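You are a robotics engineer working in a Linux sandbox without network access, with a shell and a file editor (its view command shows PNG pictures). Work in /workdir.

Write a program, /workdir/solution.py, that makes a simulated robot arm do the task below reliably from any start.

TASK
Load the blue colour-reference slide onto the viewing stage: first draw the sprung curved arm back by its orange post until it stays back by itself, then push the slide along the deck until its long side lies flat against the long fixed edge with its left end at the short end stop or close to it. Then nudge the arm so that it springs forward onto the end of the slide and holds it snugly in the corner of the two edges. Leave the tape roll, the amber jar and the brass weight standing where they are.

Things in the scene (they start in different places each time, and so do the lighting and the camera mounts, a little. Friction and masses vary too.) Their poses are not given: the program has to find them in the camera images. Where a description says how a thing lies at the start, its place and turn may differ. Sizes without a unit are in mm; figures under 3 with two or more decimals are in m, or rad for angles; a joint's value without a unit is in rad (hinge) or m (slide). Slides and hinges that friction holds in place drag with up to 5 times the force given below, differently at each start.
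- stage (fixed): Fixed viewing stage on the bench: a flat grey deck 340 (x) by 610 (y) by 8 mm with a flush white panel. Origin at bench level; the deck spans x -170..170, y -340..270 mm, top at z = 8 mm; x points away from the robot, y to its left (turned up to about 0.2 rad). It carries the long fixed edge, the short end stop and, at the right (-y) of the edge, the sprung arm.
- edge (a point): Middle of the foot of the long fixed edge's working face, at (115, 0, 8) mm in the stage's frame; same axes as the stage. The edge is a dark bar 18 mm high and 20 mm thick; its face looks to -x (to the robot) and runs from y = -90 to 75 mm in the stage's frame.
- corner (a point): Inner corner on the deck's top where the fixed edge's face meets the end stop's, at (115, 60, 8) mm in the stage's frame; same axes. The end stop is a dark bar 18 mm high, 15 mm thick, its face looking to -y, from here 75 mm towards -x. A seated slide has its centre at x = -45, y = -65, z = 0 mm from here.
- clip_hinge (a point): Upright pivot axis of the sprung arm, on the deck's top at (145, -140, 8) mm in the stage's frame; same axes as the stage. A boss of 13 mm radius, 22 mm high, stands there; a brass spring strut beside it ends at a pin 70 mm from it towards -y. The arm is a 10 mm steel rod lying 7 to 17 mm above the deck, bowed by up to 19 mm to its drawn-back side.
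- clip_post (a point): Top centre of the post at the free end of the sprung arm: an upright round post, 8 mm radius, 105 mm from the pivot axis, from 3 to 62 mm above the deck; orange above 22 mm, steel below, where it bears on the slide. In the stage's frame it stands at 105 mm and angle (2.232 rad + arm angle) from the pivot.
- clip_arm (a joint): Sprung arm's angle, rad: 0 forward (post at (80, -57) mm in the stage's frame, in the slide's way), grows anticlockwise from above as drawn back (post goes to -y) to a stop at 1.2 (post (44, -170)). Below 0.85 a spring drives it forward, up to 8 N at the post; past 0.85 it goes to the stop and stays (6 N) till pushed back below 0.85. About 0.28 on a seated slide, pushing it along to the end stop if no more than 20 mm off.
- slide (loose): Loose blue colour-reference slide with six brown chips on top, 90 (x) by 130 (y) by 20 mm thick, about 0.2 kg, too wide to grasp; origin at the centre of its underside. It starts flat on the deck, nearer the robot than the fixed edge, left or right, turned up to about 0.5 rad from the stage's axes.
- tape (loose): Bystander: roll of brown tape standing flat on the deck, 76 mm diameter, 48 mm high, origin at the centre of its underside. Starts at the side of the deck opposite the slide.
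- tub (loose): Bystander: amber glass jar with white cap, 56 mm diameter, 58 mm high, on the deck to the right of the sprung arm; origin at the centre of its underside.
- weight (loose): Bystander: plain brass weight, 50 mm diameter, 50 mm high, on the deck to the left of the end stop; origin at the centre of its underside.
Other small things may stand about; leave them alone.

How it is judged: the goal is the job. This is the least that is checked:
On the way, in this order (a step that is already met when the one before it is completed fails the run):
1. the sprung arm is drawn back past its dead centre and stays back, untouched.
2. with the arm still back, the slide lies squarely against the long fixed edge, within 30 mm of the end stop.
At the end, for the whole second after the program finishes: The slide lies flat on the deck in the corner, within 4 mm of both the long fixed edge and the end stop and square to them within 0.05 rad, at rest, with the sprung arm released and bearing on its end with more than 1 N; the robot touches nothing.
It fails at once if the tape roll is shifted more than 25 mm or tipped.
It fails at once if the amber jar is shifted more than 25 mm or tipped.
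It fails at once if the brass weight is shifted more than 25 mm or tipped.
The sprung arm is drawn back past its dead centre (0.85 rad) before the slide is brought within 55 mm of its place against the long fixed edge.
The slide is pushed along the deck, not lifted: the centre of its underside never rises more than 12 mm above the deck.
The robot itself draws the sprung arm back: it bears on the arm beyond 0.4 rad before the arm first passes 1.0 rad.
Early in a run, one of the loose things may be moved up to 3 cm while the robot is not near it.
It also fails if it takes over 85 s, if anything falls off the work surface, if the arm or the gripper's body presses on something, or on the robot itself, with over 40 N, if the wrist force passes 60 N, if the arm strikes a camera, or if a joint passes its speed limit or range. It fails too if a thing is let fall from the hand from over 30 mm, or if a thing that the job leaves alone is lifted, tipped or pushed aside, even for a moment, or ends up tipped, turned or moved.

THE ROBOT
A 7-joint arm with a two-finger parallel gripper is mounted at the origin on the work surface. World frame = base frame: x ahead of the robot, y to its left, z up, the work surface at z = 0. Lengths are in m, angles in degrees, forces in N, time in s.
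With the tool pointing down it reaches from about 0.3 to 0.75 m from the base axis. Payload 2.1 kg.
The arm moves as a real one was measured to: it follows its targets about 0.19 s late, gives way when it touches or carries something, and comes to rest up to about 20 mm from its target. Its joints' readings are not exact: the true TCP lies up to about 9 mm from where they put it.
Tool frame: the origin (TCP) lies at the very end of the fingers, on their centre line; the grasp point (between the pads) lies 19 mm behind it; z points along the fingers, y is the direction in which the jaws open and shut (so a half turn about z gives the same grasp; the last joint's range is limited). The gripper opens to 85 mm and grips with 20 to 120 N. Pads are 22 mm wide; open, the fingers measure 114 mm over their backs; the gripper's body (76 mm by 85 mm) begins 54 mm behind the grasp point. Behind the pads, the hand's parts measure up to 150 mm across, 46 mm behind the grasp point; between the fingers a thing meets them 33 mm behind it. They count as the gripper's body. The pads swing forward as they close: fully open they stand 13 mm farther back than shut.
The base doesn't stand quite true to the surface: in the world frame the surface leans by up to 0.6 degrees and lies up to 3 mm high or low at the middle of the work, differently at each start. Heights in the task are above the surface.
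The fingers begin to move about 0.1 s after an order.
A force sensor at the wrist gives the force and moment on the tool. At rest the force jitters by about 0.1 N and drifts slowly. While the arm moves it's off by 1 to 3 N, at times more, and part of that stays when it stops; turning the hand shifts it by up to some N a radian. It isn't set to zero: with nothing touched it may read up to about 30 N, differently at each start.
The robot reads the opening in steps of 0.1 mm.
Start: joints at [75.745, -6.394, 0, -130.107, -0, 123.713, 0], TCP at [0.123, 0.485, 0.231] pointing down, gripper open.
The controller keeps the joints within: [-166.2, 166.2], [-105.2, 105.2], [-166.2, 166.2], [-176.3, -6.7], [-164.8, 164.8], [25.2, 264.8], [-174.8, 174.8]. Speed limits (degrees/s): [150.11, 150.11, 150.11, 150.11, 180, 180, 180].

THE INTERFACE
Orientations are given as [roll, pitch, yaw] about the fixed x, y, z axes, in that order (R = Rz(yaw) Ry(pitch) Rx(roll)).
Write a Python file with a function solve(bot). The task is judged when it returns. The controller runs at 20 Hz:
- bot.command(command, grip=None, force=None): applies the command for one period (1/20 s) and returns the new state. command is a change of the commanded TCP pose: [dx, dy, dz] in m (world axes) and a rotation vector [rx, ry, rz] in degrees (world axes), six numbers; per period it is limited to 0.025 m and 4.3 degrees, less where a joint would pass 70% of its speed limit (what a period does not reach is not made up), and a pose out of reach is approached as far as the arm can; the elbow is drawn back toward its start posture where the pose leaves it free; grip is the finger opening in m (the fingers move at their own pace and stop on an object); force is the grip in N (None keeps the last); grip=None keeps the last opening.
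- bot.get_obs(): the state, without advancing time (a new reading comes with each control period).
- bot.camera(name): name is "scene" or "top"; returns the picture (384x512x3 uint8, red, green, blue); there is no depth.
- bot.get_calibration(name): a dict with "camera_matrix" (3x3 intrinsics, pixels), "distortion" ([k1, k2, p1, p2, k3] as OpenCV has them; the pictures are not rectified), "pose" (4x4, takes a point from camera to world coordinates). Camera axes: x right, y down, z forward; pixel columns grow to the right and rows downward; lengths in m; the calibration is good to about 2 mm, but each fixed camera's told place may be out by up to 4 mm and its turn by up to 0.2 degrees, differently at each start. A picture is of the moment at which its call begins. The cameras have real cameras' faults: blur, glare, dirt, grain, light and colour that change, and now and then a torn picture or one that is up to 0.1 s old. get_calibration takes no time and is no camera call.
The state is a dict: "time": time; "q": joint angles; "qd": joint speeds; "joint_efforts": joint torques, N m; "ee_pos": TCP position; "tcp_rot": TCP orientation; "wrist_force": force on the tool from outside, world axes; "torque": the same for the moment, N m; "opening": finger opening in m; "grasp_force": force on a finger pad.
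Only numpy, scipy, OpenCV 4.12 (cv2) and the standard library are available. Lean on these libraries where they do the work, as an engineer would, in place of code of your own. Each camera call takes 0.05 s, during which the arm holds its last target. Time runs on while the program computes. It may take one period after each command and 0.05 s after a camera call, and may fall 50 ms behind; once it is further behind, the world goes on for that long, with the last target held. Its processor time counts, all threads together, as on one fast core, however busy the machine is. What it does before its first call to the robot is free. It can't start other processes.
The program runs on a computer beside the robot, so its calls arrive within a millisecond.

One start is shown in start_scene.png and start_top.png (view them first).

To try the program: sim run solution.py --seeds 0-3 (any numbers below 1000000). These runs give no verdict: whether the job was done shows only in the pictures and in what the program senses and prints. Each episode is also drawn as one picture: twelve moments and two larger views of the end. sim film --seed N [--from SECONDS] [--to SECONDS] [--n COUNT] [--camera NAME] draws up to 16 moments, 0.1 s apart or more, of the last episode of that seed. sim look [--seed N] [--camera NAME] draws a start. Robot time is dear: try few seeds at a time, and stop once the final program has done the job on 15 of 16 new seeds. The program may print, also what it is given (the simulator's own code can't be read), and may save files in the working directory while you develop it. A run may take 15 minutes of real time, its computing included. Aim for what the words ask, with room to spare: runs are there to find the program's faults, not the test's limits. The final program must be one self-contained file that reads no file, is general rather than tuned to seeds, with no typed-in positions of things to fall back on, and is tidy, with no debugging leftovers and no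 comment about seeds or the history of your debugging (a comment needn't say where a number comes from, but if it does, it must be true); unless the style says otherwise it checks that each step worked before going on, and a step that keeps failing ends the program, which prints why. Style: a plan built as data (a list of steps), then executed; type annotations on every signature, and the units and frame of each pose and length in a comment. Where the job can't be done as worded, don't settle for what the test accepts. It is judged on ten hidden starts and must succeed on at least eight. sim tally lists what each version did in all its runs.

View /workdir/start_scene.png

View /workdir/start_top.png

```bash
cd /workdir; ls -la; sim --help; sim run --help; sim look --help; sim film --help; nproc; python3 -c "import cv2,scipy,sys;print(sys.version,cv2.__version__)"
```

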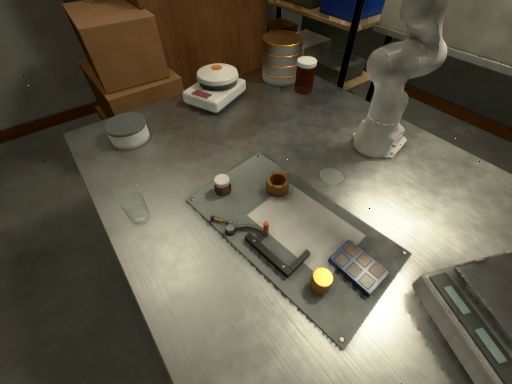

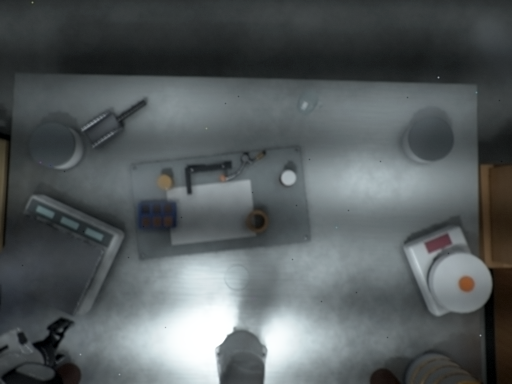

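```text
total 420
drwxr-xr-x  3 agent agent   4096 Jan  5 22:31 .
drwxr-xr-x 23 root  root    4096 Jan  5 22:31 ..
drwxr-xr-x  2 agent agent   4096 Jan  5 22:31 pics
-rw-r--r--  1 agent agent 220598 Jan  1  1970 start_scene.png
-rw-r--r--  1 agent agent 196545 Jan  1  1970 start_top.png
usage: sim [-h] {run,look,film,tally} ...

positional arguments:
  {run,look,film,tally}

options:
  -h, --help            show this help message and exit
usage: sim run [-h] [--seeds SEEDS] [--film] program

positional arguments:
  program

options:
  -h, --help     show this help message and exit
  --seeds SEEDS
  --film
usage: sim look [-h] [--seed SEED] [--camera CAMERA]

options:
  -h, --help       show this help message and exit
  --seed SEED
  --camera CAMERA
usage: sim film [-h] [--seed SEED] [--from START] [--to STOP] [--n N]
                [--camera CAMERA]

options:
  -h, --help       show this help message and exit
  --seed SEED
  --from START
  --to STOP
  --n N
  --camera CAMERA
4
3.13.15 (main, Aug  5 2026, 12:25:43) [GCC 15.3.0] 4.12.0
```

```bash
cd /workdir; mkdir -p data; cat > cap.py <<'E'
import numpy as np, pickle, os, time
def solve(bot):
    d={'cal':{n:bot.get_calibration(n) for n in('scene','top')},'obs':bot.get_obs()}
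    d['img']={n:[bot.camera(n) for i in range(5)] for n in('scene','top')}
    k=abs(hash(d['img']['top'][0].tobytes()))%100000
    pickle.dump(d,open(f'/workdir/data/c_{time.time():.2f}_{k}.pkl','wb'))
    print(k,d['cal'],d['obs'])
E
sim run cap.py --seeds 0-1; ls data pics; sim tally
```

```text
seed 0: ran (1.8 s)
  peaks (forces smoothed over 0.04 s; joint_speed as a share of its limit): {'wrist_N': 0.04, 'joint_speed': 0.0}
  printed:
    44348 {'scene': {'camera_matrix': array([[265.74222222,   0.        , 255.5       ],
           [  0.        , 265.74222222, 191.5       ],
           [  0.        ,   0.        ,   1.        ]]), 'distortion': array([ 0.001 , -0.0002,  0.    ,  0.    ,  0.    ]), 'pose': array([[-0.80408525,  0.45363139, -0.38427266,  0.87770874],
           [ 0.59442963,  0.62434355, -0.50680228,  0.38065109],
           [ 0.01001673, -0.6359353 , -0.77167737,  0.71345627],
           [ 0.        ,  0.        ,  0.        ,  1.        ]])}, 'top': {'camera_matrix': array([[341.14133333,   0.        , 255.5       ],
           [  0.        , 341.14133333, 191.5       ],
           [  0.        ,   0.        ,   1.        ]]), 'distortion': array([-0.05,  0.06,  0.  ,  0.  ,  0.  ]), 'pose': array([[-0.00593114, -0.99709248,  0.07596984,  0.48038218],
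           [-0.99997707,  0.00616233,  0.00280908, -0.06426457],
           [-0.00326906, -0.07595143, -0.99710616,  1.2099433 ],
           [ 0.        ,  0.        ,  0.        ,  1.        ]])}} {'time': 0.0, 'q': array([ 7.57440162e+01, -6.06117713e+00,  1.90252257e-03, -1.30074941e+02,
           -5.55462939e-04,  1.23715370e+02,  1.88852330e-03]), 'qd': array([-0.11426971, -0.04516281, -0.09523966, -0.00273901,  0.06221155,
            0.15651171,  0.01966571]), 'joint_efforts': array([ -0.04690962, -27.83514115,  -0.16044374,  23.27614847,
             0.66161493,   2.52157655,  -0.05964921]), 'ee_pos': array([0.12302949, 0.48427607, 0.22866815]), 'tcp_rot': array([179.99932884,   0.29839369,  75.74432681]), 'wrist_force': array([  3.37147448,   6.41883091, -10.74764105]), 'torque': array([ 0.16420823, -0.21276066, -0.07872169]), 'grasp_force': 0.0, 'opening': 0.08537600000000001}
seed 1: ran (1.8 s)
  peaks (forces smoothed over 0.04 s; joint_speed as a share of its limit): {'wrist_N': 0.03, 'joint_speed': 0.0}
  printed:
    14302 {'scene': {'camera_matrix': array([[265.74222222,   0.        , 255.5       ],
           [  0.        , 265.74222222, 191.5       ],
           [  0.        ,   0.        ,   1.        ]]), 'distortion': array([ 0.001 , -0.0002,  0.    ,  0.    ,  0.    ]), 'pose': array([[-0.77831292,  0.47345451, -0.41239523,  0.88505719],
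           [ 0.62777806,  0.59843501, -0.49776526,  0.36298393],
           [ 0.01112253, -0.64630981, -0.76299405,  0.66894898],
           [ 0.        ,  0.        ,  0.        ,  1.        ]])}, 'top': {'camera_matrix': array([[341.14133333,   0.        , 255.5       ],
           [  0.        , 341.14133333, 191.5       ],
           [  0.        ,   0.        ,   1.        ]]), 'distortion': array([-0.05,  0.06,  0.  ,  0.  ,  0.  ]), 'pose': array([[-2.02075476e-02, -9.96787372e-01,  7.75021983e-02,
             4.75332384e-01],
           [-9.99795727e-01,  2.01776254e-02, -1.16922589e-03,
            -4.70377257e-02],
           [-3.98340724e-04, -7.75099939e-02, -9.96991496e-01,
             1.23058205e+00],
           [ 0.00000000e+00,  0.00000000e+00,  0.00000000e+00,
             1.00000000e+00]])}} {'time': 0.0, 'q': array([ 7.57452316e+01, -6.05874755e+00,  2.26549149e-04, -1.30076011e+02,
           -2.68310893e-04,  1.23718814e+02, -5.11308594e-04]), 'qd': array([-0.09978362,  0.00075252,  0.12117714,  0.07824226,  0.06176269,
            0.10789104,  0.07931439]), 'joint_efforts': array([ -0.22380002, -27.62712018,  -0.3531328 ,  23.35403199,
             0.6682036 ,   2.54076295,  -0.05997959]), 'ee_pos': array([0.1230332 , 0.48427974, 0.22864374]), 'tcp_rot': array([179.99975635,   0.29844968,  75.74611704]), 'wrist_force': array([ 0.93897791, -6.16285296, -2.7726008 ]), 'torque': array([-0.06666569,  0.00528603, -0.06206523]), 'grasp_force': 0.0, 'opening': 0.08537600000000001}
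2 run
data:
c_1799188380.66_44348.pkl
c_1799188380.73_14302.pkl

pics:
version 1, cap.py: 2 runs, on seeds 0-1; peak wrist force 0 N, highest fall 0 mm, largest shift of a thing to be left alone 0 mm
The program as it stands hasn't run.
```

```bash
cd /workdir; sed -i "s/print(k,d\['cal'\],d\['obs'\])/print(k)/" cap.py; sim run cap.py --seeds 2-11 | grep -c ran; ls pics data; i=0; for f in $(ls data/c_*|sort); do mv $f data/s$i.pkl; i=$((i+1)); done
cat > ortho.py <<'E'
import numpy as np,cv2,pickle,sys
def proj(cal,P):
    T=np.linalg.inv(cal['pose']);Q=P@T[:3,:3].T+T[:3,3]
    x=Q[...,:2]/Q[...,2:];r2=(x**2).sum(-1,keepdims=True);k=cal['distortion']
    x=x*(1+k[0]*r2+k[1]*r2**2+k[4]*r2**3);K=cal['camera_matrix']
    return x*[K[0,0],K[1,1]]+K[:2,2]
def ortho(cal,img,z=0.008,res=0.0012):
    X,Y=np.meshgrid(np.arange(0.8,0.22,-res),np.arange(0.45,-0.45,-res),indexing='ij')
    uv=proj(cal,np.stack([X,Y,X*0+z],-1)).astype(np.float32)
    return cv2.remap(img,uv[...,0],uv[...,1],cv2.INTER_CUBIC)
if __name__=='__main__':
  for g in range(4):
    rows=[]
    for s in range(3*g,3*g+3):
        d=pickle.load(open(f'data/s{s}.pkl','rb'))
        rows.append(np.hstack([ortho(d['cal'][n],np.median(d['img'][n],0).astype(np.uint8)) for n in('scene','top')]))
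    cv2.imwrite(f'o{g}.png',np.vstack(rows)[...,::-1])
E
python3 ortho.py
```

View /workdir/o0.png

```text
10
data:
c_1799188380.66_44348.pkl
c_1799188380.73_14302.pkl
c_1799188393.63_81948.pkl
c_1799188393.90_24999.pkl
c_1799188393.95_94072.pkl
c_1799188394.11_4954.pkl
c_1799188399.19_8624.pkl
c_1799188399.47_15515.pkl
c_1799188399.47_92628.pkl
c_1799188399.59_84516.pkl
c_1799188403.57_85135.pkl
c_1799188403.77_96527.pkl

pics:
```

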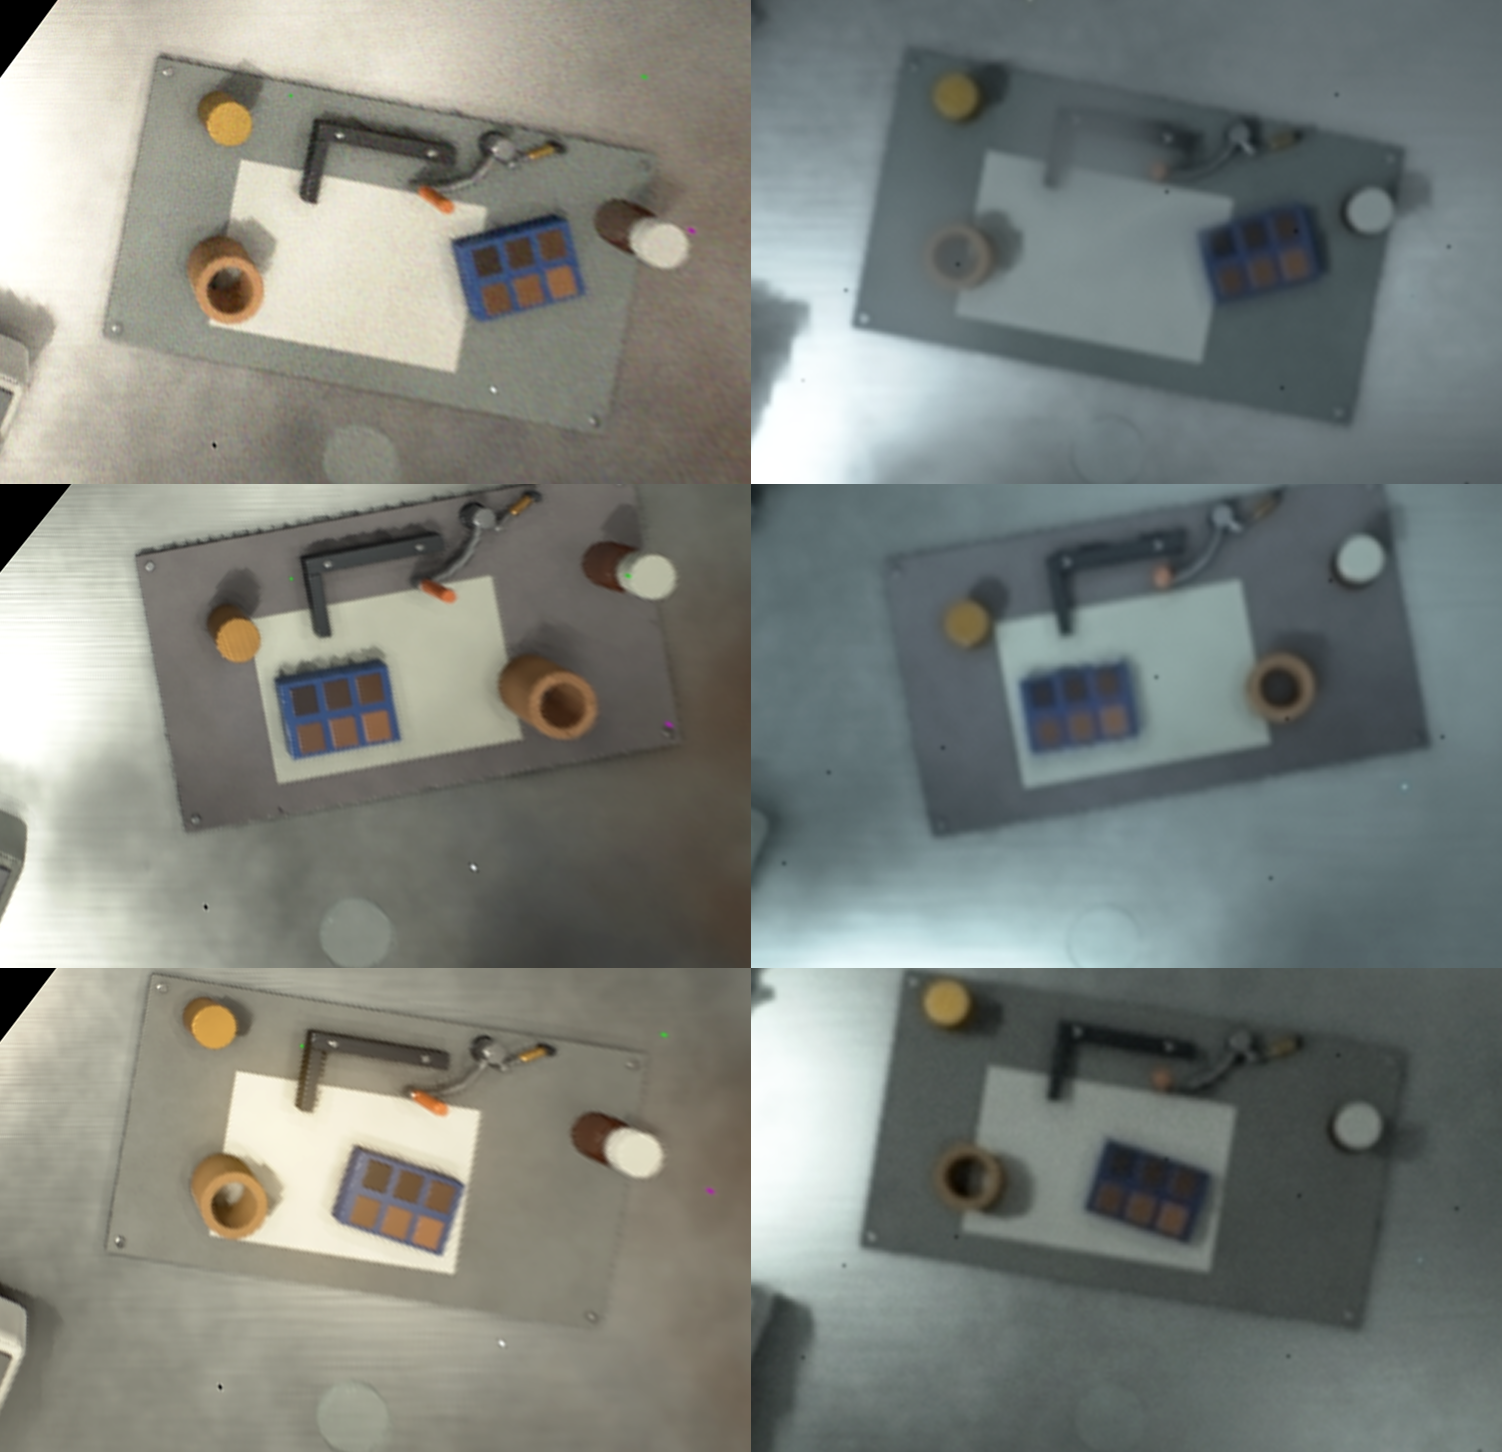

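View /workdir/o1.png

View /workdir/o2.png

View /workdir/o3.png

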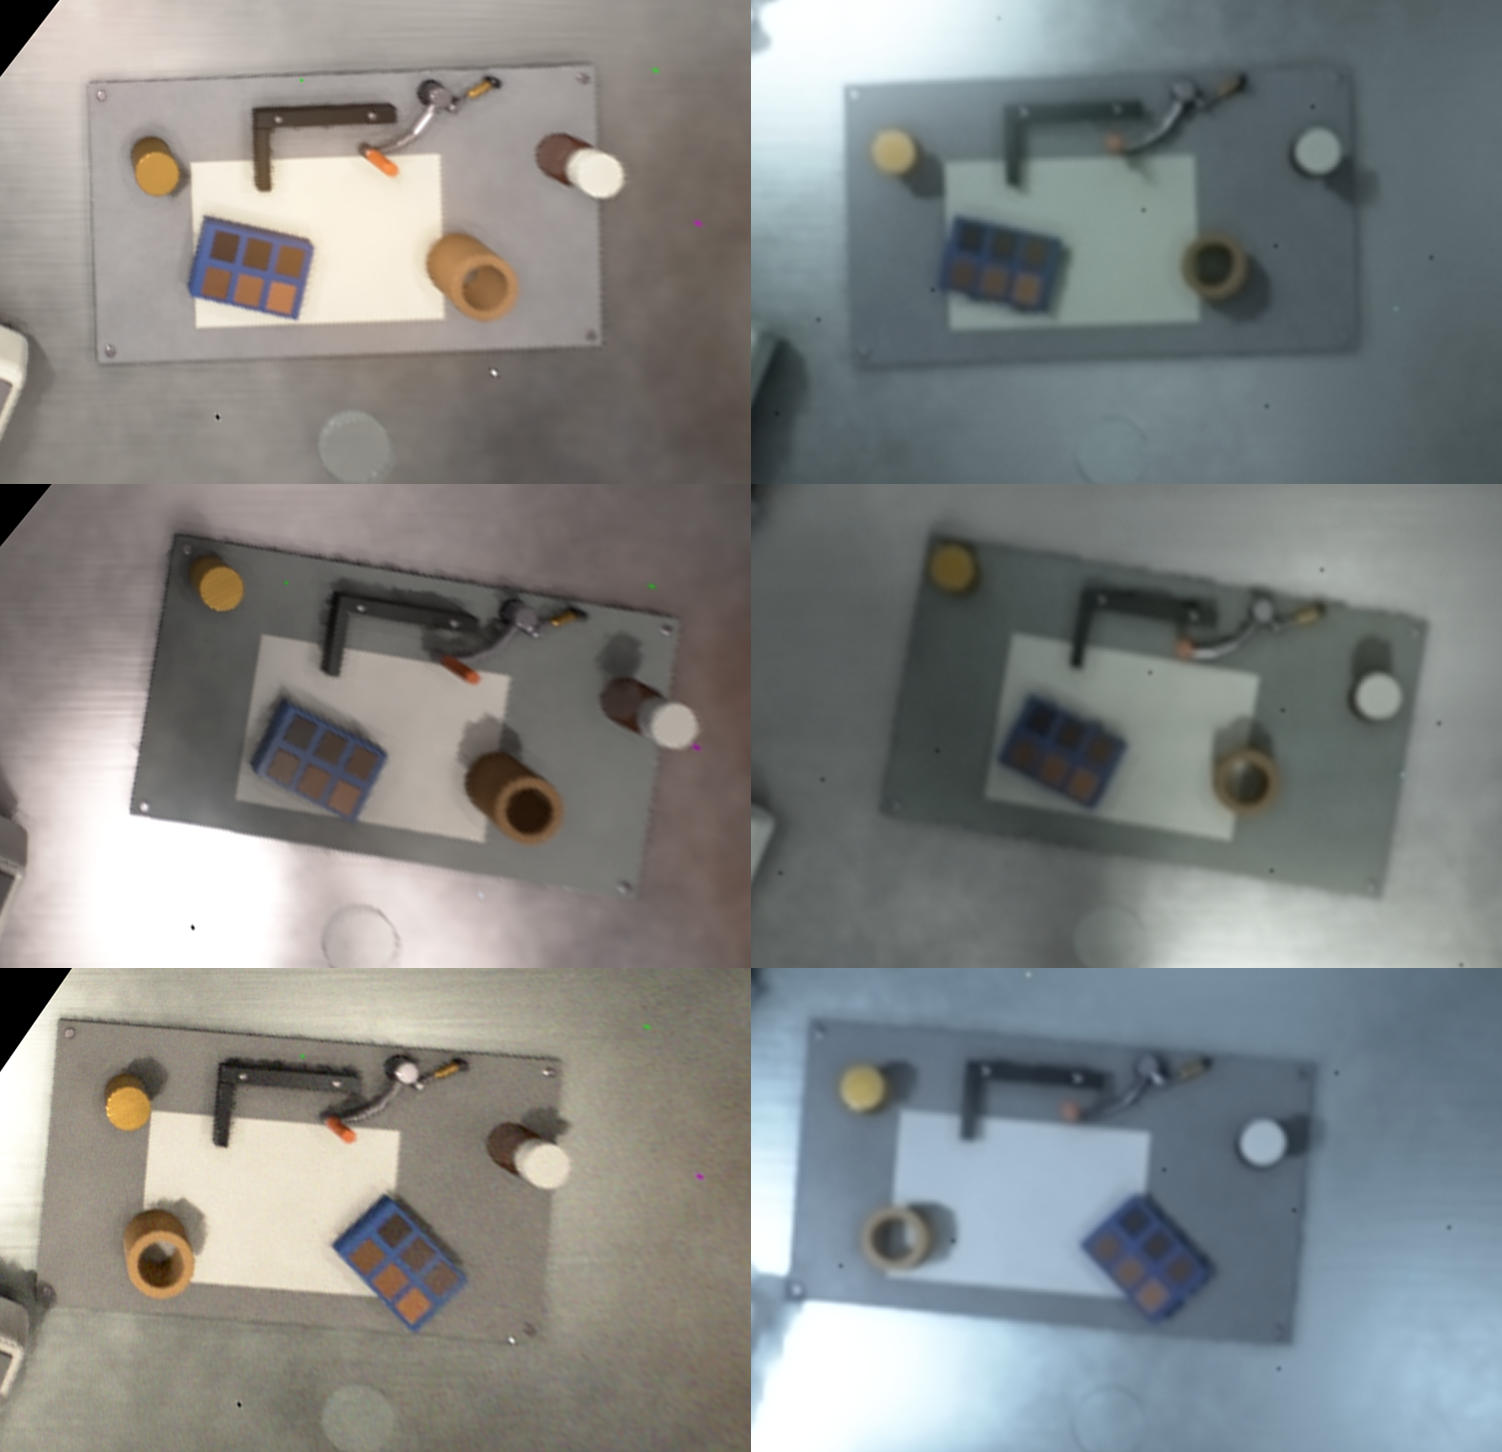

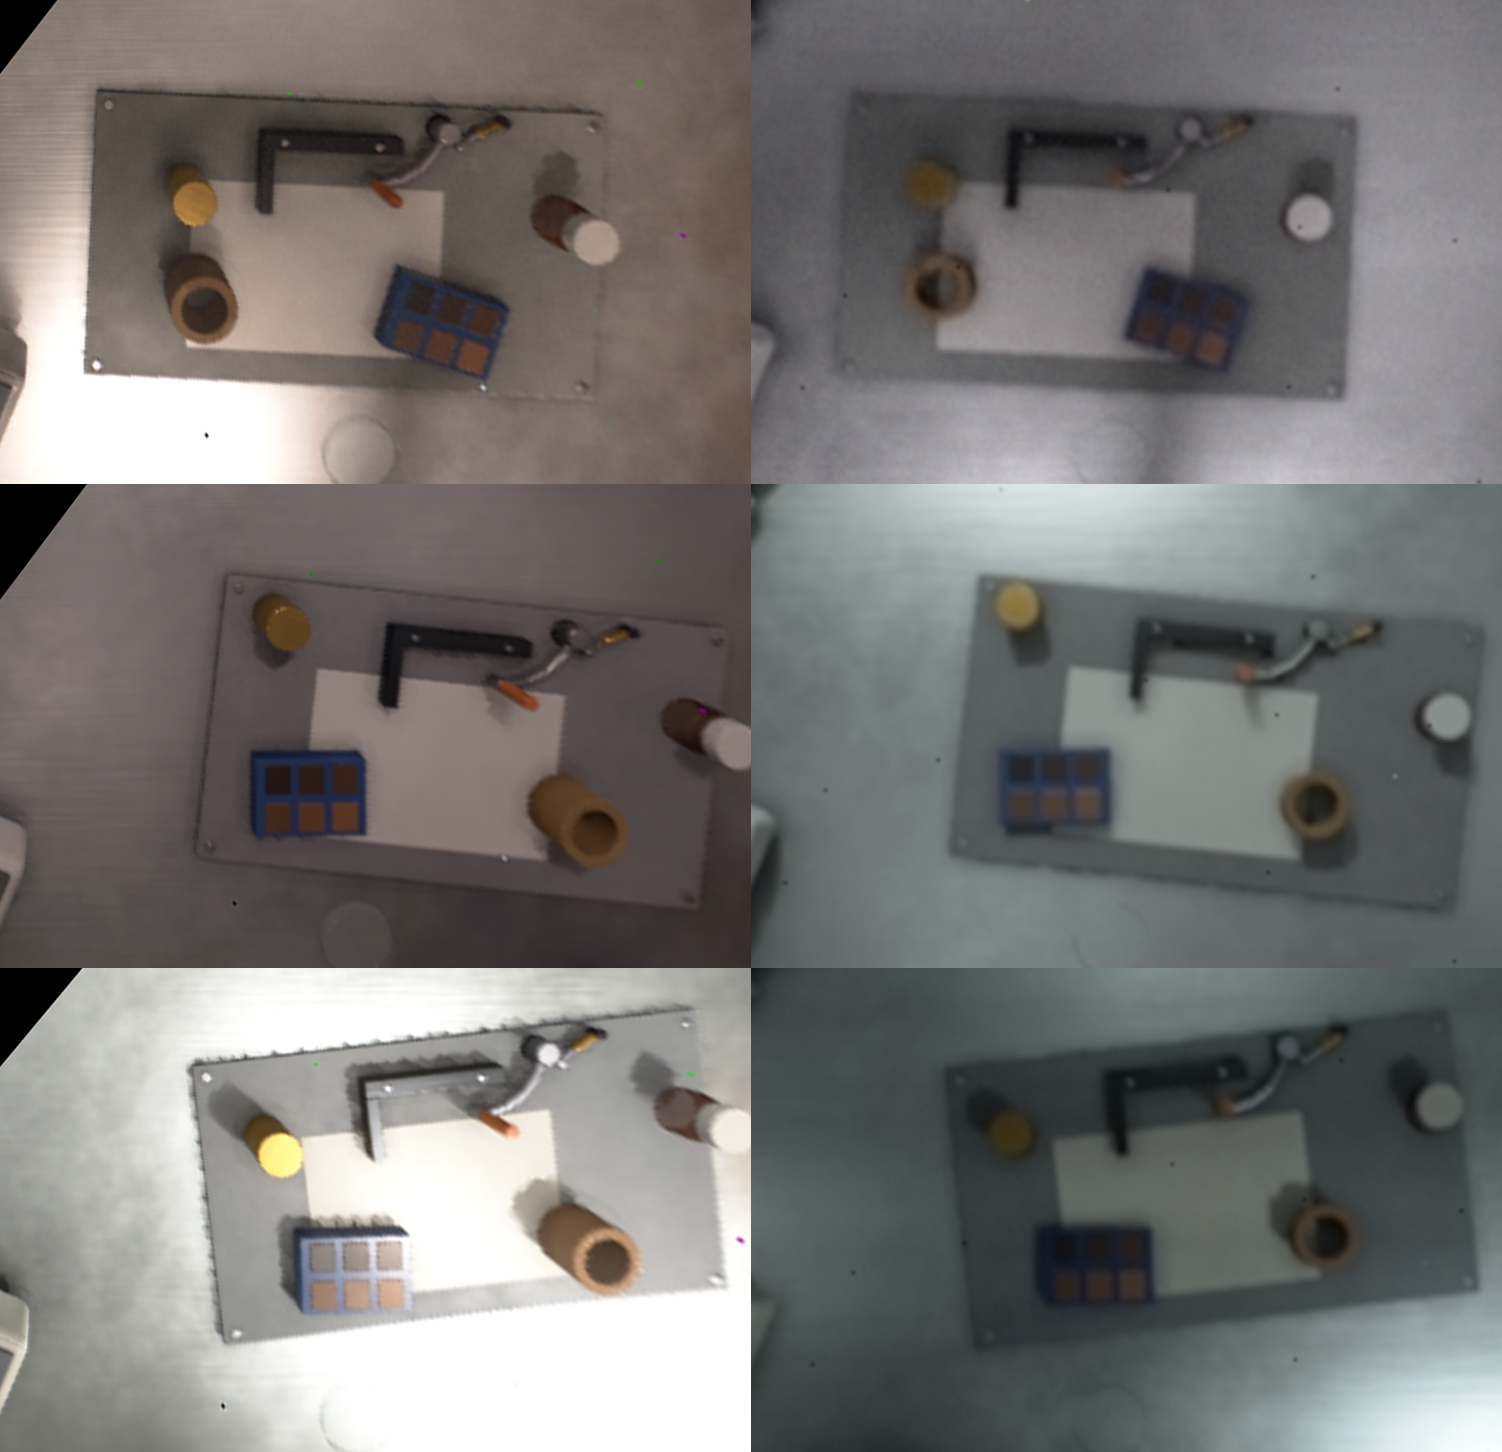

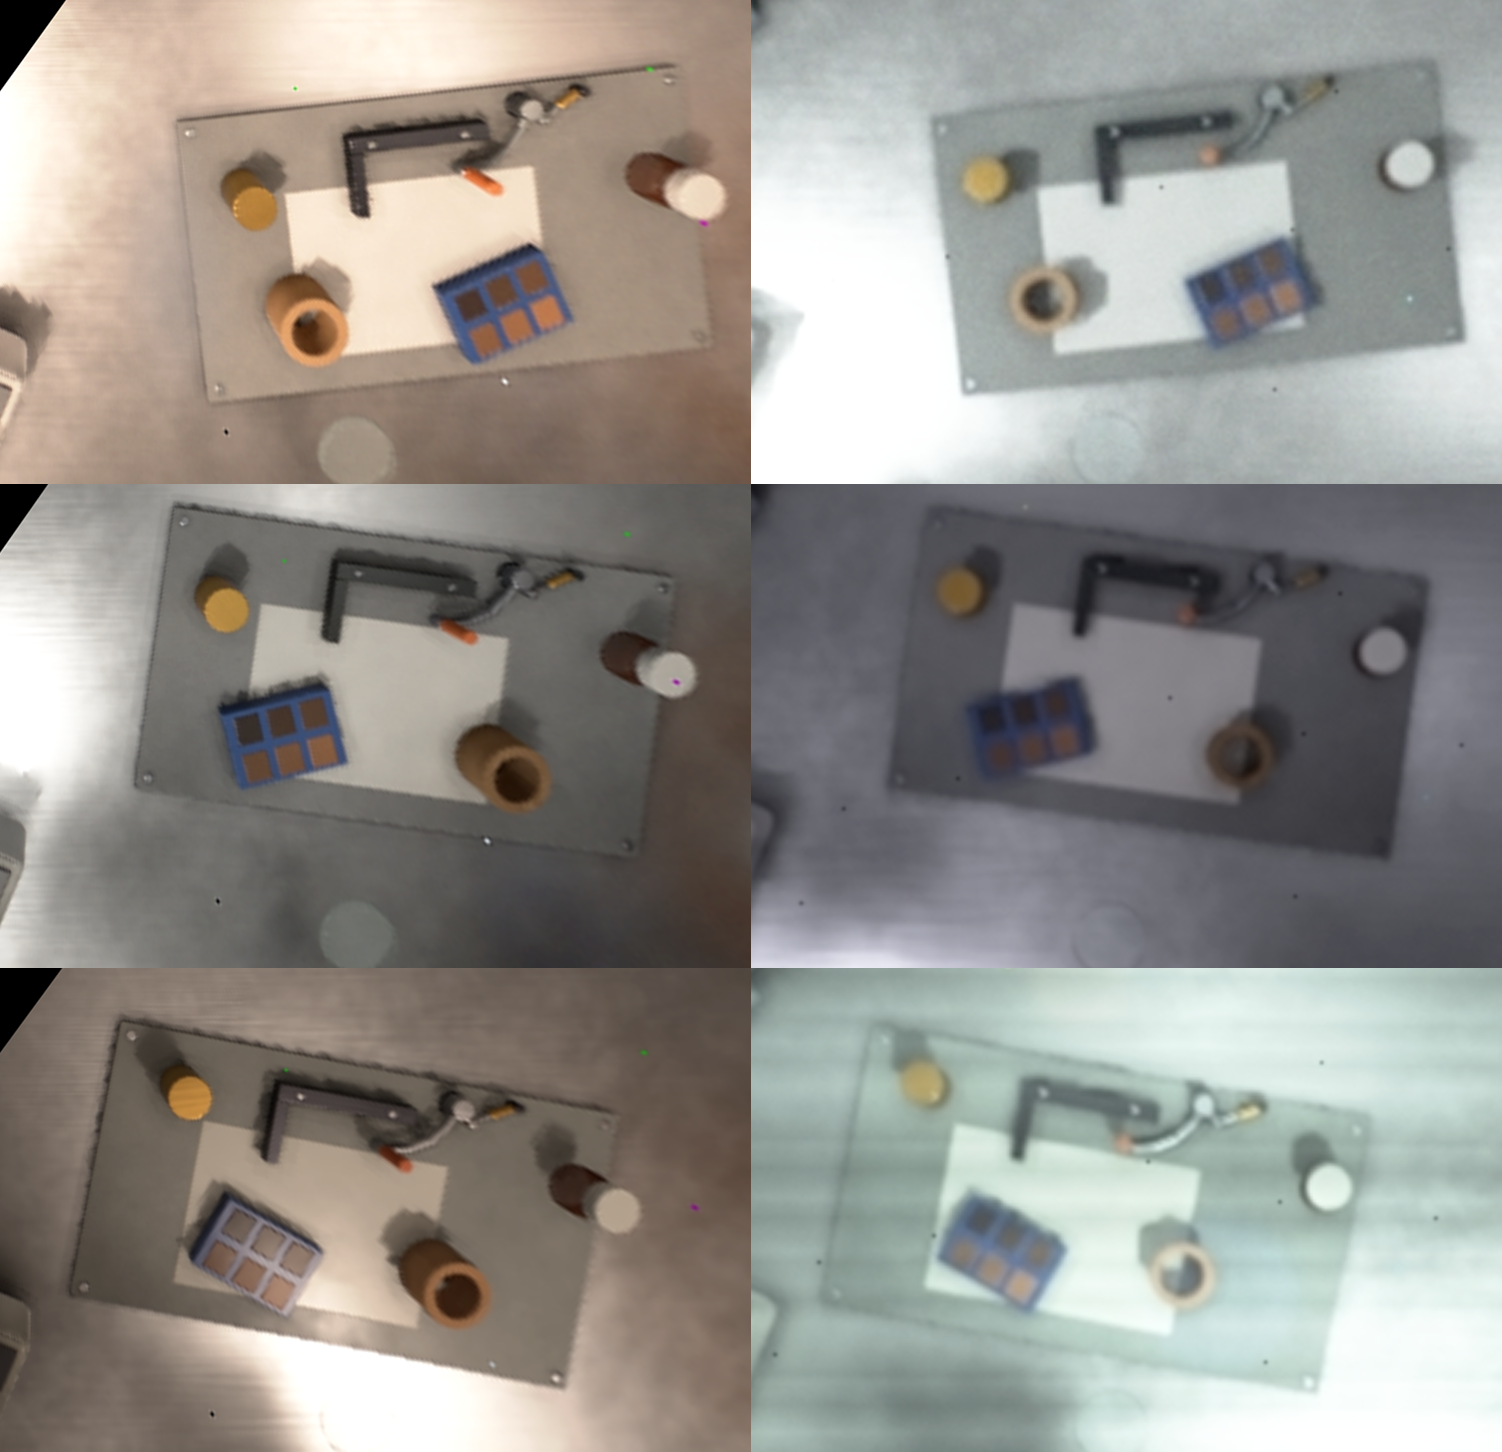

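```bash
cd /workdir; cat > vis.py <<'E'
from __future__ import annotations

from dataclasses import dataclass, field
from typing import Any, Callable

import cv2
import numpy as np
from scipy import ndimage, optimize
from scipy.spatial.transform import Rotation

Array = np.ndarray

# ---------------------------------------------------------------- geometry
# Stage frame: x, y as in the task, z measured up from the deck's top. Lengths in m, angles in rad.
DECK_HEIGHT = 0.008                          # deck top above the bench
PANEL_X, PANEL_Y = (-0.135, 0.065), (-0.150, 0.150)   # white panel, stage frame
SLIDE_HALF = np.array([0.045, 0.065])        # slide frame
SLIDE_HEIGHT = 0.020
CHIP_X, CHIP_Y = (-0.020, 0.020), (-0.039, 0.0, 0.039)   # chip centres, slide frame
CHIP_HALF = (0.015, 0.015)


def rot2(angle: float) -> Array:
    """Planar rotation by angle (rad)."""
    c, s = np.cos(angle), np.sin(angle)
    return np.array([[c, -s], [s, c]])


def grid(xs: Array, ys: Array, z: float) -> Array:
    """Level grid of points (m, the caller's frame): rows follow x, columns follow y."""
    x, y = np.meshgrid(xs, ys, indexing="ij")
    return np.stack([x, y, np.full_like(x, z)], axis=-1)


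@dataclass
class Frame:
    """An upright frame, given in its parent frame."""
    origin: Array   # x, y, z in m
    yaw: float      # rad

    def matrix(self) -> Array:
        return Rotation.from_euler("z", self.yaw).as_matrix()

    def to_parent(self, points: Array) -> Array:
        """Points (m) from this frame to the parent."""
        return np.asarray(points) @ self.matrix().T + self.origin

    def from_parent(self, points: Array) -> Array:
        """Points (m) from the parent to this frame."""
        return (np.asarray(points) - self.origin) @ self.matrix()


# ---------------------------------------------------------------- vision
@dataclass
class View:
    """One camera, its latest picture, and where this camera sees the stage."""
    name: str
    calibration: dict[str, Array]
    blur: float                   # width of the camera's blur on the deck, m
    image: Array | None = None    # float32 RGB
    stage: Frame | None = None    # in the world frame as this camera's calibration has it

    def sample_world(self, points: Array) -> Array:
        """Colours seen at a 2-D array of points (m, world frame)."""
        pose, matrix = self.calibration["pose"], self.calibration["camera_matrix"]
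        k1, k2, p1, p2, k3 = self.calibration["distortion"]
        local = (points - pose[:3, 3]) @ pose[:3, :3]
        x, y = local[..., 0] / local[..., 2], local[..., 1] / local[..., 2]
        r2 = x * x + y * y
        radial = 1 + r2 * (k1 + r2 * (k2 + r2 * k3))
        u = matrix[0, 0] * (x * radial + 2 * p1 * x * y + p2 * (r2 + 2 * x * x)) + matrix[0, 2]
        v = matrix[1, 1] * (y * radial + 2 * p2 * x * y + p1 * (r2 + 2 * y * y)) + matrix[1, 2]
        return cv2.remap(self.image, u.astype(np.float32), v.astype(np.float32),
                         cv2.INTER_LINEAR, borderMode=cv2.BORDER_REPLICATE)

    def sample(self, points: Array) -> Array:
        """Colours seen at a 2-D array of points (m, stage frame)."""
        return self.sample_world(self.stage.to_parent(points))


def panel_outline() -> tuple[Array, Array]:
    """Points along the panel's border (m, stage frame) and their inward unit normals."""
    points, normals = [], []
    for axis, (limits, span) in enumerate([(PANEL_X, PANEL_Y), (PANEL_Y, PANEL_X)]):
        for limit, inward in zip(limits, (1.0, -1.0)):
            for along in np.arange(span[0] + 0.008, span[1] - 0.007, 0.004):
                points.append([limit, along, 0.0] if axis == 0 else [along, limit, 0.0])
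                normals.append(inward * np.eye(3)[axis])
    return np.array(points), np.array(normals)


def search_stage(views: list[View]) -> Frame:
    """Rough stage frame (world): the best match of the panel's outline over the arm's reach."""
    cell, half = 0.004, 50   # m; cells from the template's middle to its border
    xs, ys = np.arange(0.15, 0.95, cell), np.arange(-0.50, 0.50, cell)   # m, world
    slopes = np.zeros((len(xs), len(ys), 2), np.float32)
    for view in views:
        shade = np.log(view.sample_world(grid(xs, ys, DECK_HEIGHT)).mean(axis=-1) + 10)
        slope = np.stack(np.gradient(cv2.GaussianBlur(shade, (0, 0), 1.0)), axis=-1)
        slopes += slope / (np.linalg.norm(slope, axis=-1, keepdims=True) + 0.02)
    points, normals = panel_outline()
    matches = []
    for yaw in np.arange(-0.36, 0.361, 0.03):
        template = np.zeros((2 * half + 1, 2 * half + 1, 2), np.float32)
        cells = np.rint(points[:, :2] @ rot2(yaw).T / cell).astype(int) + half
        template[cells[:, 0], cells[:, 1]] = normals[:, :2] @ rot2(yaw).T
        _, score, _, (col, row) = cv2.minMaxLoc(cv2.matchTemplate(slopes, template, cv2.TM_CCORR))
        matches.append((score, xs[row + half], ys[col + half], yaw))
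    _, x, y, yaw = max(matches)
    return Frame(np.array([x, y, DECK_HEIGHT]), yaw)


def fit_stage(view: View, stage: Frame) -> tuple[Frame, float]:
    """Stage frame (world) refined in one view, and the share of the outline that agrees with it."""
    points, normals = panel_outline()
    for reach in (0.014, 0.007):   # m, searched either side of the outline
        offsets = np.arange(-reach, reach, 0.00025)
        rays = points[:, None] + offsets[None, :, None] * normals[:, None]
        shade = view.sample_world(stage.to_parent(rays)).mean(axis=-1)
        slope = ndimage.gaussian_filter(shade, (0.7, 6), order=(0, 1), mode="nearest")
        seen = stage.to_parent(rays[np.arange(len(rays)), slope.argmax(axis=1)])

        def misfit(p: Array) -> Array:
            """Distances (m) from the outline for a stage at x, y, z (m, world) and yaw (rad)."""
            gaps = ((Frame(p[:3], p[3]).from_parent(seen) - points) * normals).sum(axis=1)
            return np.append(gaps, p[2] - DECK_HEIGHT)

        fit = optimize.least_squares(misfit, [*stage.origin, stage.yaw], loss="cauchy", f_scale=0.001)
        stage = Frame(fit.x[:3], fit.x[3])
    return stage, float(np.mean(np.abs(fit.fun) < 0.002))
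E
cat > t1.py <<'E'
from vis import *
import pickle,time
acc={}
for s in range(12):
    d=pickle.load(open(f'data/s{s}.pkl','rb'))
    V=[View(n,d['cal'][n],.002,np.median(d['img'][n],0).astype(np.float32)) for n in('scene','top')]
    t=time.process_time();f=search_stage(V);o=[]
    for v in V:
        v.stage,q=fit_stage(v,f);o+=[*(v.stage.origin[:2]*1e3).round(1),round(v.stage.yaw,4),round(q,2)]
        for z in (0,.018):
            acc.setdefault((v.name,z),[]).append(v.sample(grid(np.arange(.2,-.2,-.001),np.arange(.3,-.37,-.001),z)))
    print(s,np.array(o).tolist(),time.process_time()-t)
rows=[]
for n in('scene','top'):
  r=[]
  for z in(0,.018):
    im=np.median(acc[n,z],0);im=np.clip(im*1.3,0,255).astype(np.uint8)
    np.save(f'avg_{n}_{z}.npy',np.mean(acc[n,z],0))
    def R(x0,x1,y0,y1): cv2.rectangle(im,(300-y0,200-x0),(300-y1,200-x1),(255,0,0),1)
    if z==0: R(-170,170,-340,270)
    else: R(115,135,-90,75);R(40,115,60,75)
    r.append(im)
  rows.append(np.hstack(r))
cv2.imwrite('a.png',np.vstack(rows)[...,::-1])
E
python3 t1.py
```

View /workdir/a.png

```text
0 [515.0, 26.5, -0.191, 0.8, 526.7, 32.3, -0.1925, 0.85] 0.14448637799999997
1 [600.4, -5.4, 0.1824, 0.84, 594.9, -0.6, 0.1792, 0.95] 0.12531635500000005
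2 [589.5, 32.2, -0.1587, 0.77, 594.1, 26.6, -0.1638, 0.9] 0.12864396
3 [547.0, 70.3, 0.0352, 0.85, 545.0, 66.6, 0.0335, 0.89] 0.1246170740000001
4 [529.9, -1.6, -0.1688, 0.87, 531.9, -0.4, -0.1714, 0.97] 0.12443089600000001
5 [551.9, 125.1, -0.0819, 0.77, 551.6, 126.7, -0.0869, 0.85] 0.123852195
6 [512.0, 70.5, -0.0444, 0.74, 509.5, 70.9, -0.0487, 0.84] 0.12941493699999995
7 [498.2, -71.9, -0.1064, 0.74, 500.5, -73.5, -0.1109, 0.87] 0.13559166900000008
8 [549.1, -67.3, 0.1134, 0.75, 546.3, -68.2, 0.11, 0.82] 0.13442447700000004
9 [520.0, -47.9, 0.1164, 0.67, 526.1, -49.2, 0.1099, 0.86] 0.13838687999999966
10 [571.4, -2.5, -0.142, 0.77, 571.4, -4.6, -0.1434, 0.87] 0.13900070300000023
11 [525.6, 70.8, -0.187, 0.59, 520.8, 70.5, -0.1919, 0.9] 0.13738974699999984
```

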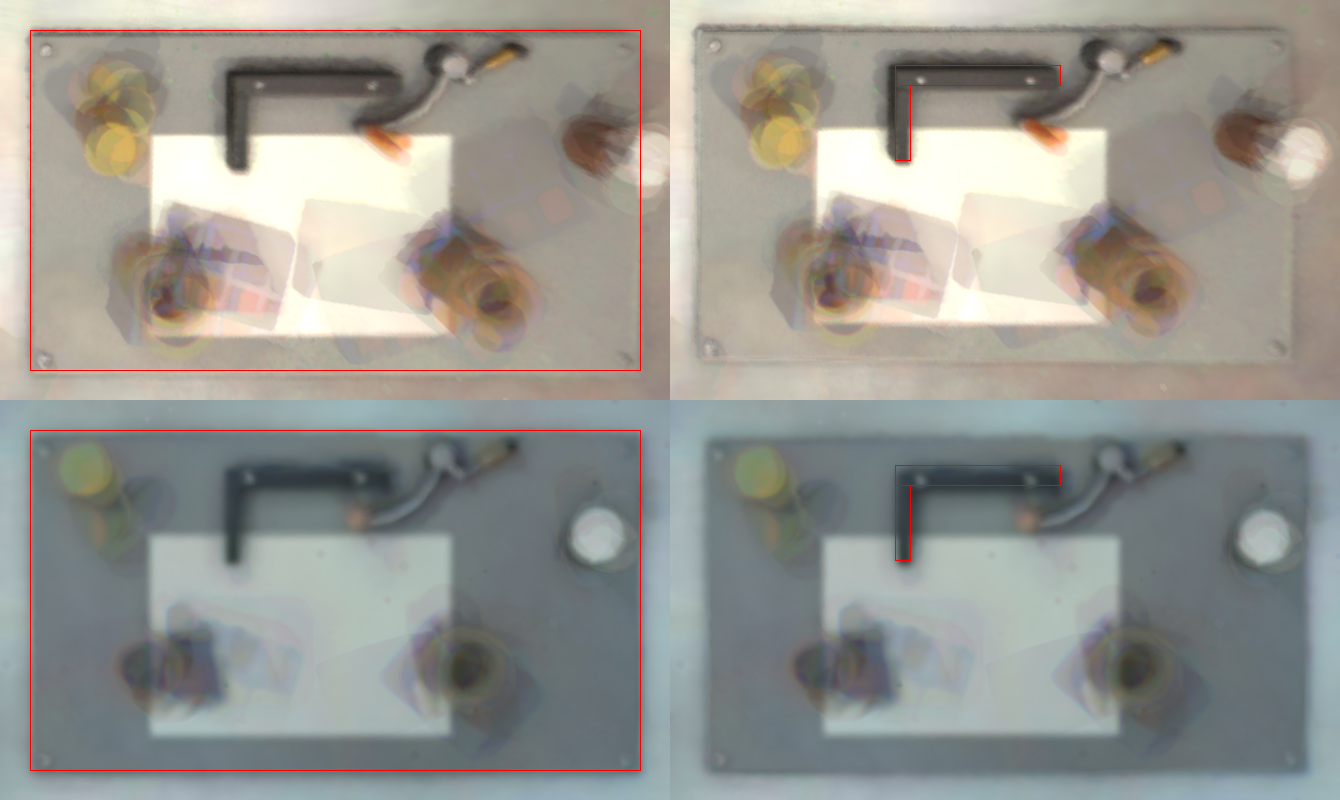

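```bash
cd /workdir; sed -i 's/(-0.135, 0.065)/(-0.130, 0.070)/' vis.py; cat >> vis.py <<'E'


def blueness(colours: Array) -> Array:
    """Blue against red, little affected by brightness."""
    return np.log((colours[..., 2] + 15) / (colours[..., 0] + 15))


def slide_pattern(points: Array, blur: float) -> Array:
    """Share of blue on the slide's top at points (m, slide frame) under a blur (m)."""
    def bands(values: Array, centres: tuple[float, ...], half: float) -> Array:
        return sum(special.ndtr((half - np.abs(values - c)) / blur) for c in centres)
    return 1 - bands(points[..., 0], CHIP_X, CHIP_HALF[0]) * bands(points[..., 1], CHIP_Y, CHIP_HALF[1])


def search_slide(view: View) -> Array:
    """Rough slide pose (x, y in m, yaw in rad; stage frame) by matching its top over the deck."""
    cell, half = 0.004, 20   # m; cells from the template's middle to its border
    xs, ys = np.arange(-0.24, 0.18, cell), np.arange(-0.38, 0.33, cell)   # m, stage frame
    picture = blueness(view.sample(grid(xs, ys, SLIDE_HEIGHT)))
    picture = cv2.GaussianBlur(picture, (0, 0), 0.6)
    steps = np.arange(-half, half + 1) * cell
    matches = []
    for yaw in np.arange(-1.1, 1.11, 0.1):
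        local = grid(steps, steps, 0.0)[..., :2] @ rot2(yaw)
        inside = (np.abs(local) < SLIDE_HALF - 0.002).all(axis=-1)
        pattern = slide_pattern(local, view.blur)
        template = ((pattern - pattern[inside].mean()) * inside).astype(np.float32)
        scores = cv2.matchTemplate(picture, template / np.linalg.norm(template), cv2.TM_CCORR)
        _, score, _, (col, row) = cv2.minMaxLoc(scores)
        matches.append((score, xs[row + half], ys[col + half], yaw))
    return np.array(max(matches)[1:])


def fit_slide(view: View, guess: Array) -> tuple[Array, float]:
    """Slide pose (m, m, rad; stage frame) refined in one view, and its correlation with the picture."""
    xs, ys = (np.arange(-h + 0.003, h - 0.002, 0.002) for h in SLIDE_HALF)
    top = grid(xs, ys, SLIDE_HEIGHT)
    pattern = slide_pattern(top, view.blur).ravel()

    def mismatch(pose: Array) -> float:
        seen = blueness(view.sample(Frame(np.append(pose[:2], 0.0), pose[2]).to_parent(top))).ravel()
        return -float(np.cov(seen, pattern)[0, 1] / (seen.std() * pattern.std() + 1e-6))

    simplex = guess + np.vstack([np.zeros(3), np.diag([0.003, 0.003, 0.05])])
    fit = optimize.minimize(mismatch, guess, method="Nelder-Mead",
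                            options={"initial_simplex": simplex, "xatol": 1e-3, "fatol": 2e-4})
    return fit.x, -fit.fun


HINGE = np.array([0.145, -0.140])
def post_place(angle: float | Array) -> Array:
    """Centre of the post (x, y in m, stage frame) at an arm angle (rad)."""
    bearing = 2.232 + np.asarray(angle)
    return HINGE + 0.105 * np.stack([np.cos(bearing), np.sin(bearing)], axis=-1)


def post_scores(view: View, angles: Array) -> Array:
    """How much more orange than its surroundings the post's place is at each arm angle (rad)."""
    def orange(shift: Array) -> Array:
        heights = np.linspace(0.040, 0.060, 6)   # m above the deck
        places = np.repeat((post_place(angles) + shift)[:, None], len(heights), axis=1)
        colours = view.sample(np.dstack([places, np.broadcast_to(heights, places.shape[:2])]))
        return np.log((colours[..., 0] + 15) / (colours[..., 1] + 15)).mean(axis=1)

    sight = HINGE - view.stage.from_parent(view.calibration["pose"][:3, 3])[:2]
    aside = 0.017 * rot2(np.pi / 2) @ sight / np.linalg.norm(sight)   # m, across the line of sight
    return ndimage.gaussian_filter1d(orange(np.zeros(2)) - np.maximum(orange(aside), orange(-aside)), 4)
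E
sed -i 's/from scipy import ndimage, optimize/from scipy import ndimage, optimize, special/' vis.py
cat > t2.py <<'E'
from vis import *
import pickle,time
acc={}
for s in range(12):
    d=pickle.load(open(f'data/s{s}.pkl','rb'))
    V=[View(n,d['cal'][n],b,np.median(d['img'][n][:3],0).astype(np.float32)) for n,b in(('scene',.002),('top',.004))]
    f=search_stage(V);o=[]
    for v in V: v.stage,q=fit_stage(v,f)
    t=time.process_time()
    for v in V:
        p,q=fit_slide(v,search_slide(v));o+=[*(p[:2]*1e3).round(1),round(p[2],3),round(q,2)]
        A=np.arange(-.2,1.4,.01);sc=post_scores(v,A);o+=['|',A[sc.argmax()].round(2),sc.max().round(2),sc[A>.25].max().round(2),round(v.stage.origin[2]*1e3,1),'||']
        acc.setdefault(v.name,[]).append(v.sample(Frame(np.append(p[:2],0),p[2]).to_parent(grid(np.arange(.06,-.06,-.00025),np.arange(.08,-.08,-.00025),.02))))
    print(s,*o,round(time.process_time()-t,2))
r=[]
for n in acc:
    im=np.clip(np.mean(acc[n],0)*1.4,0,255).astype(np.uint8)
    def R(x0,x1,y0,y1): cv2.rectangle(im,(int(320-y0*4e3),int(240-x0*4e3)),(int(320-y1*4e3),int(240-x1*4e3)),(255,0,0),1)
    R(-.045,.045,-.065,.065)
    for x in CHIP_X:
        for y in CHIP_Y:R(x-CHIP_HALF[0],x+CHIP_HALF[0],y-CHIP_HALF[1],y+CHIP_HALF[1])
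    r.append(im)
cv2.imwrite('a.png',np.hstack(r)[...,::-1])
E
python3 t2.py
```

View /workdir/a.png

```text
0 12.1 -191.2 0.444 0.87 | -0.07 0.46 0.17 8.0 || 10.3 -192.0 0.447 0.69 | 0.02 0.09 0.01 8.0 || 0.08
1 -47.6 67.7 -0.001 0.87 | -0.04 0.53 0.02 8.0 || -48.0 66.6 -0.003 0.67 | 0.0 0.15 -0.0 8.0 || 0.07
2 -47.6 -61.6 -0.158 0.91 | -0.03 0.4 0.0 8.0 || -48.7 -60.9 -0.148 0.64 | 0.01 0.16 0.01 8.0 || 0.07
3 -52.9 84.8 -0.261 0.91 | -0.06 0.4 0.04 8.0 || -53.8 84.7 -0.261 0.67 | 0.01 0.14 0.0 8.0 || 0.07
4 -60.5 64.8 -0.3 0.86 | -0.06 0.51 0.0 8.0 || -61.2 65.3 -0.301 0.65 | -0.01 0.16 0.0 8.0 || 0.07
5 -81.3 -155.3 -0.73 0.85 | -0.1 0.55 0.01 8.0 || -82.1 -156.0 -0.727 0.68 | 0.02 0.18 0.0 8.0 || 0.07
6 -80.2 -146.6 -0.274 0.82 | -0.07 0.44 0.01 8.0 || -79.3 -147.4 -0.271 0.69 | 0.01 0.13 0.0 8.0 || 0.07
7 -72.9 149.7 0.118 0.88 | -0.02 0.49 0.0 8.0 || -74.6 149.1 0.121 0.69 | 0.01 0.13 0.0 8.0 || 0.08
8 -86.5 111.2 -0.093 0.8 | -0.06 0.44 0.02 8.0 || -86.9 111.1 -0.084 0.69 | -0.02 0.13 0.0 8.0 || 0.07
9 -81.7 -86.2 0.301 0.86 | -0.08 0.52 0.05 8.0 || -81.7 -87.1 0.317 0.67 | 0.0 0.12 0.0 8.0 || 0.07
10 -77.9 108.1 0.384 0.88 | -0.04 0.53 -0.0 8.0 || -77.8 108.1 0.385 0.67 | 0.01 0.15 0.0 8.0 || 0.07
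11 -58.3 -153.7 -0.568 0.51 | -0.02 0.51 0.0 8.0 || -71.6 62.9 -0.332 0.66 | -0.01 0.15 0.0 8.0 || 0.07
```

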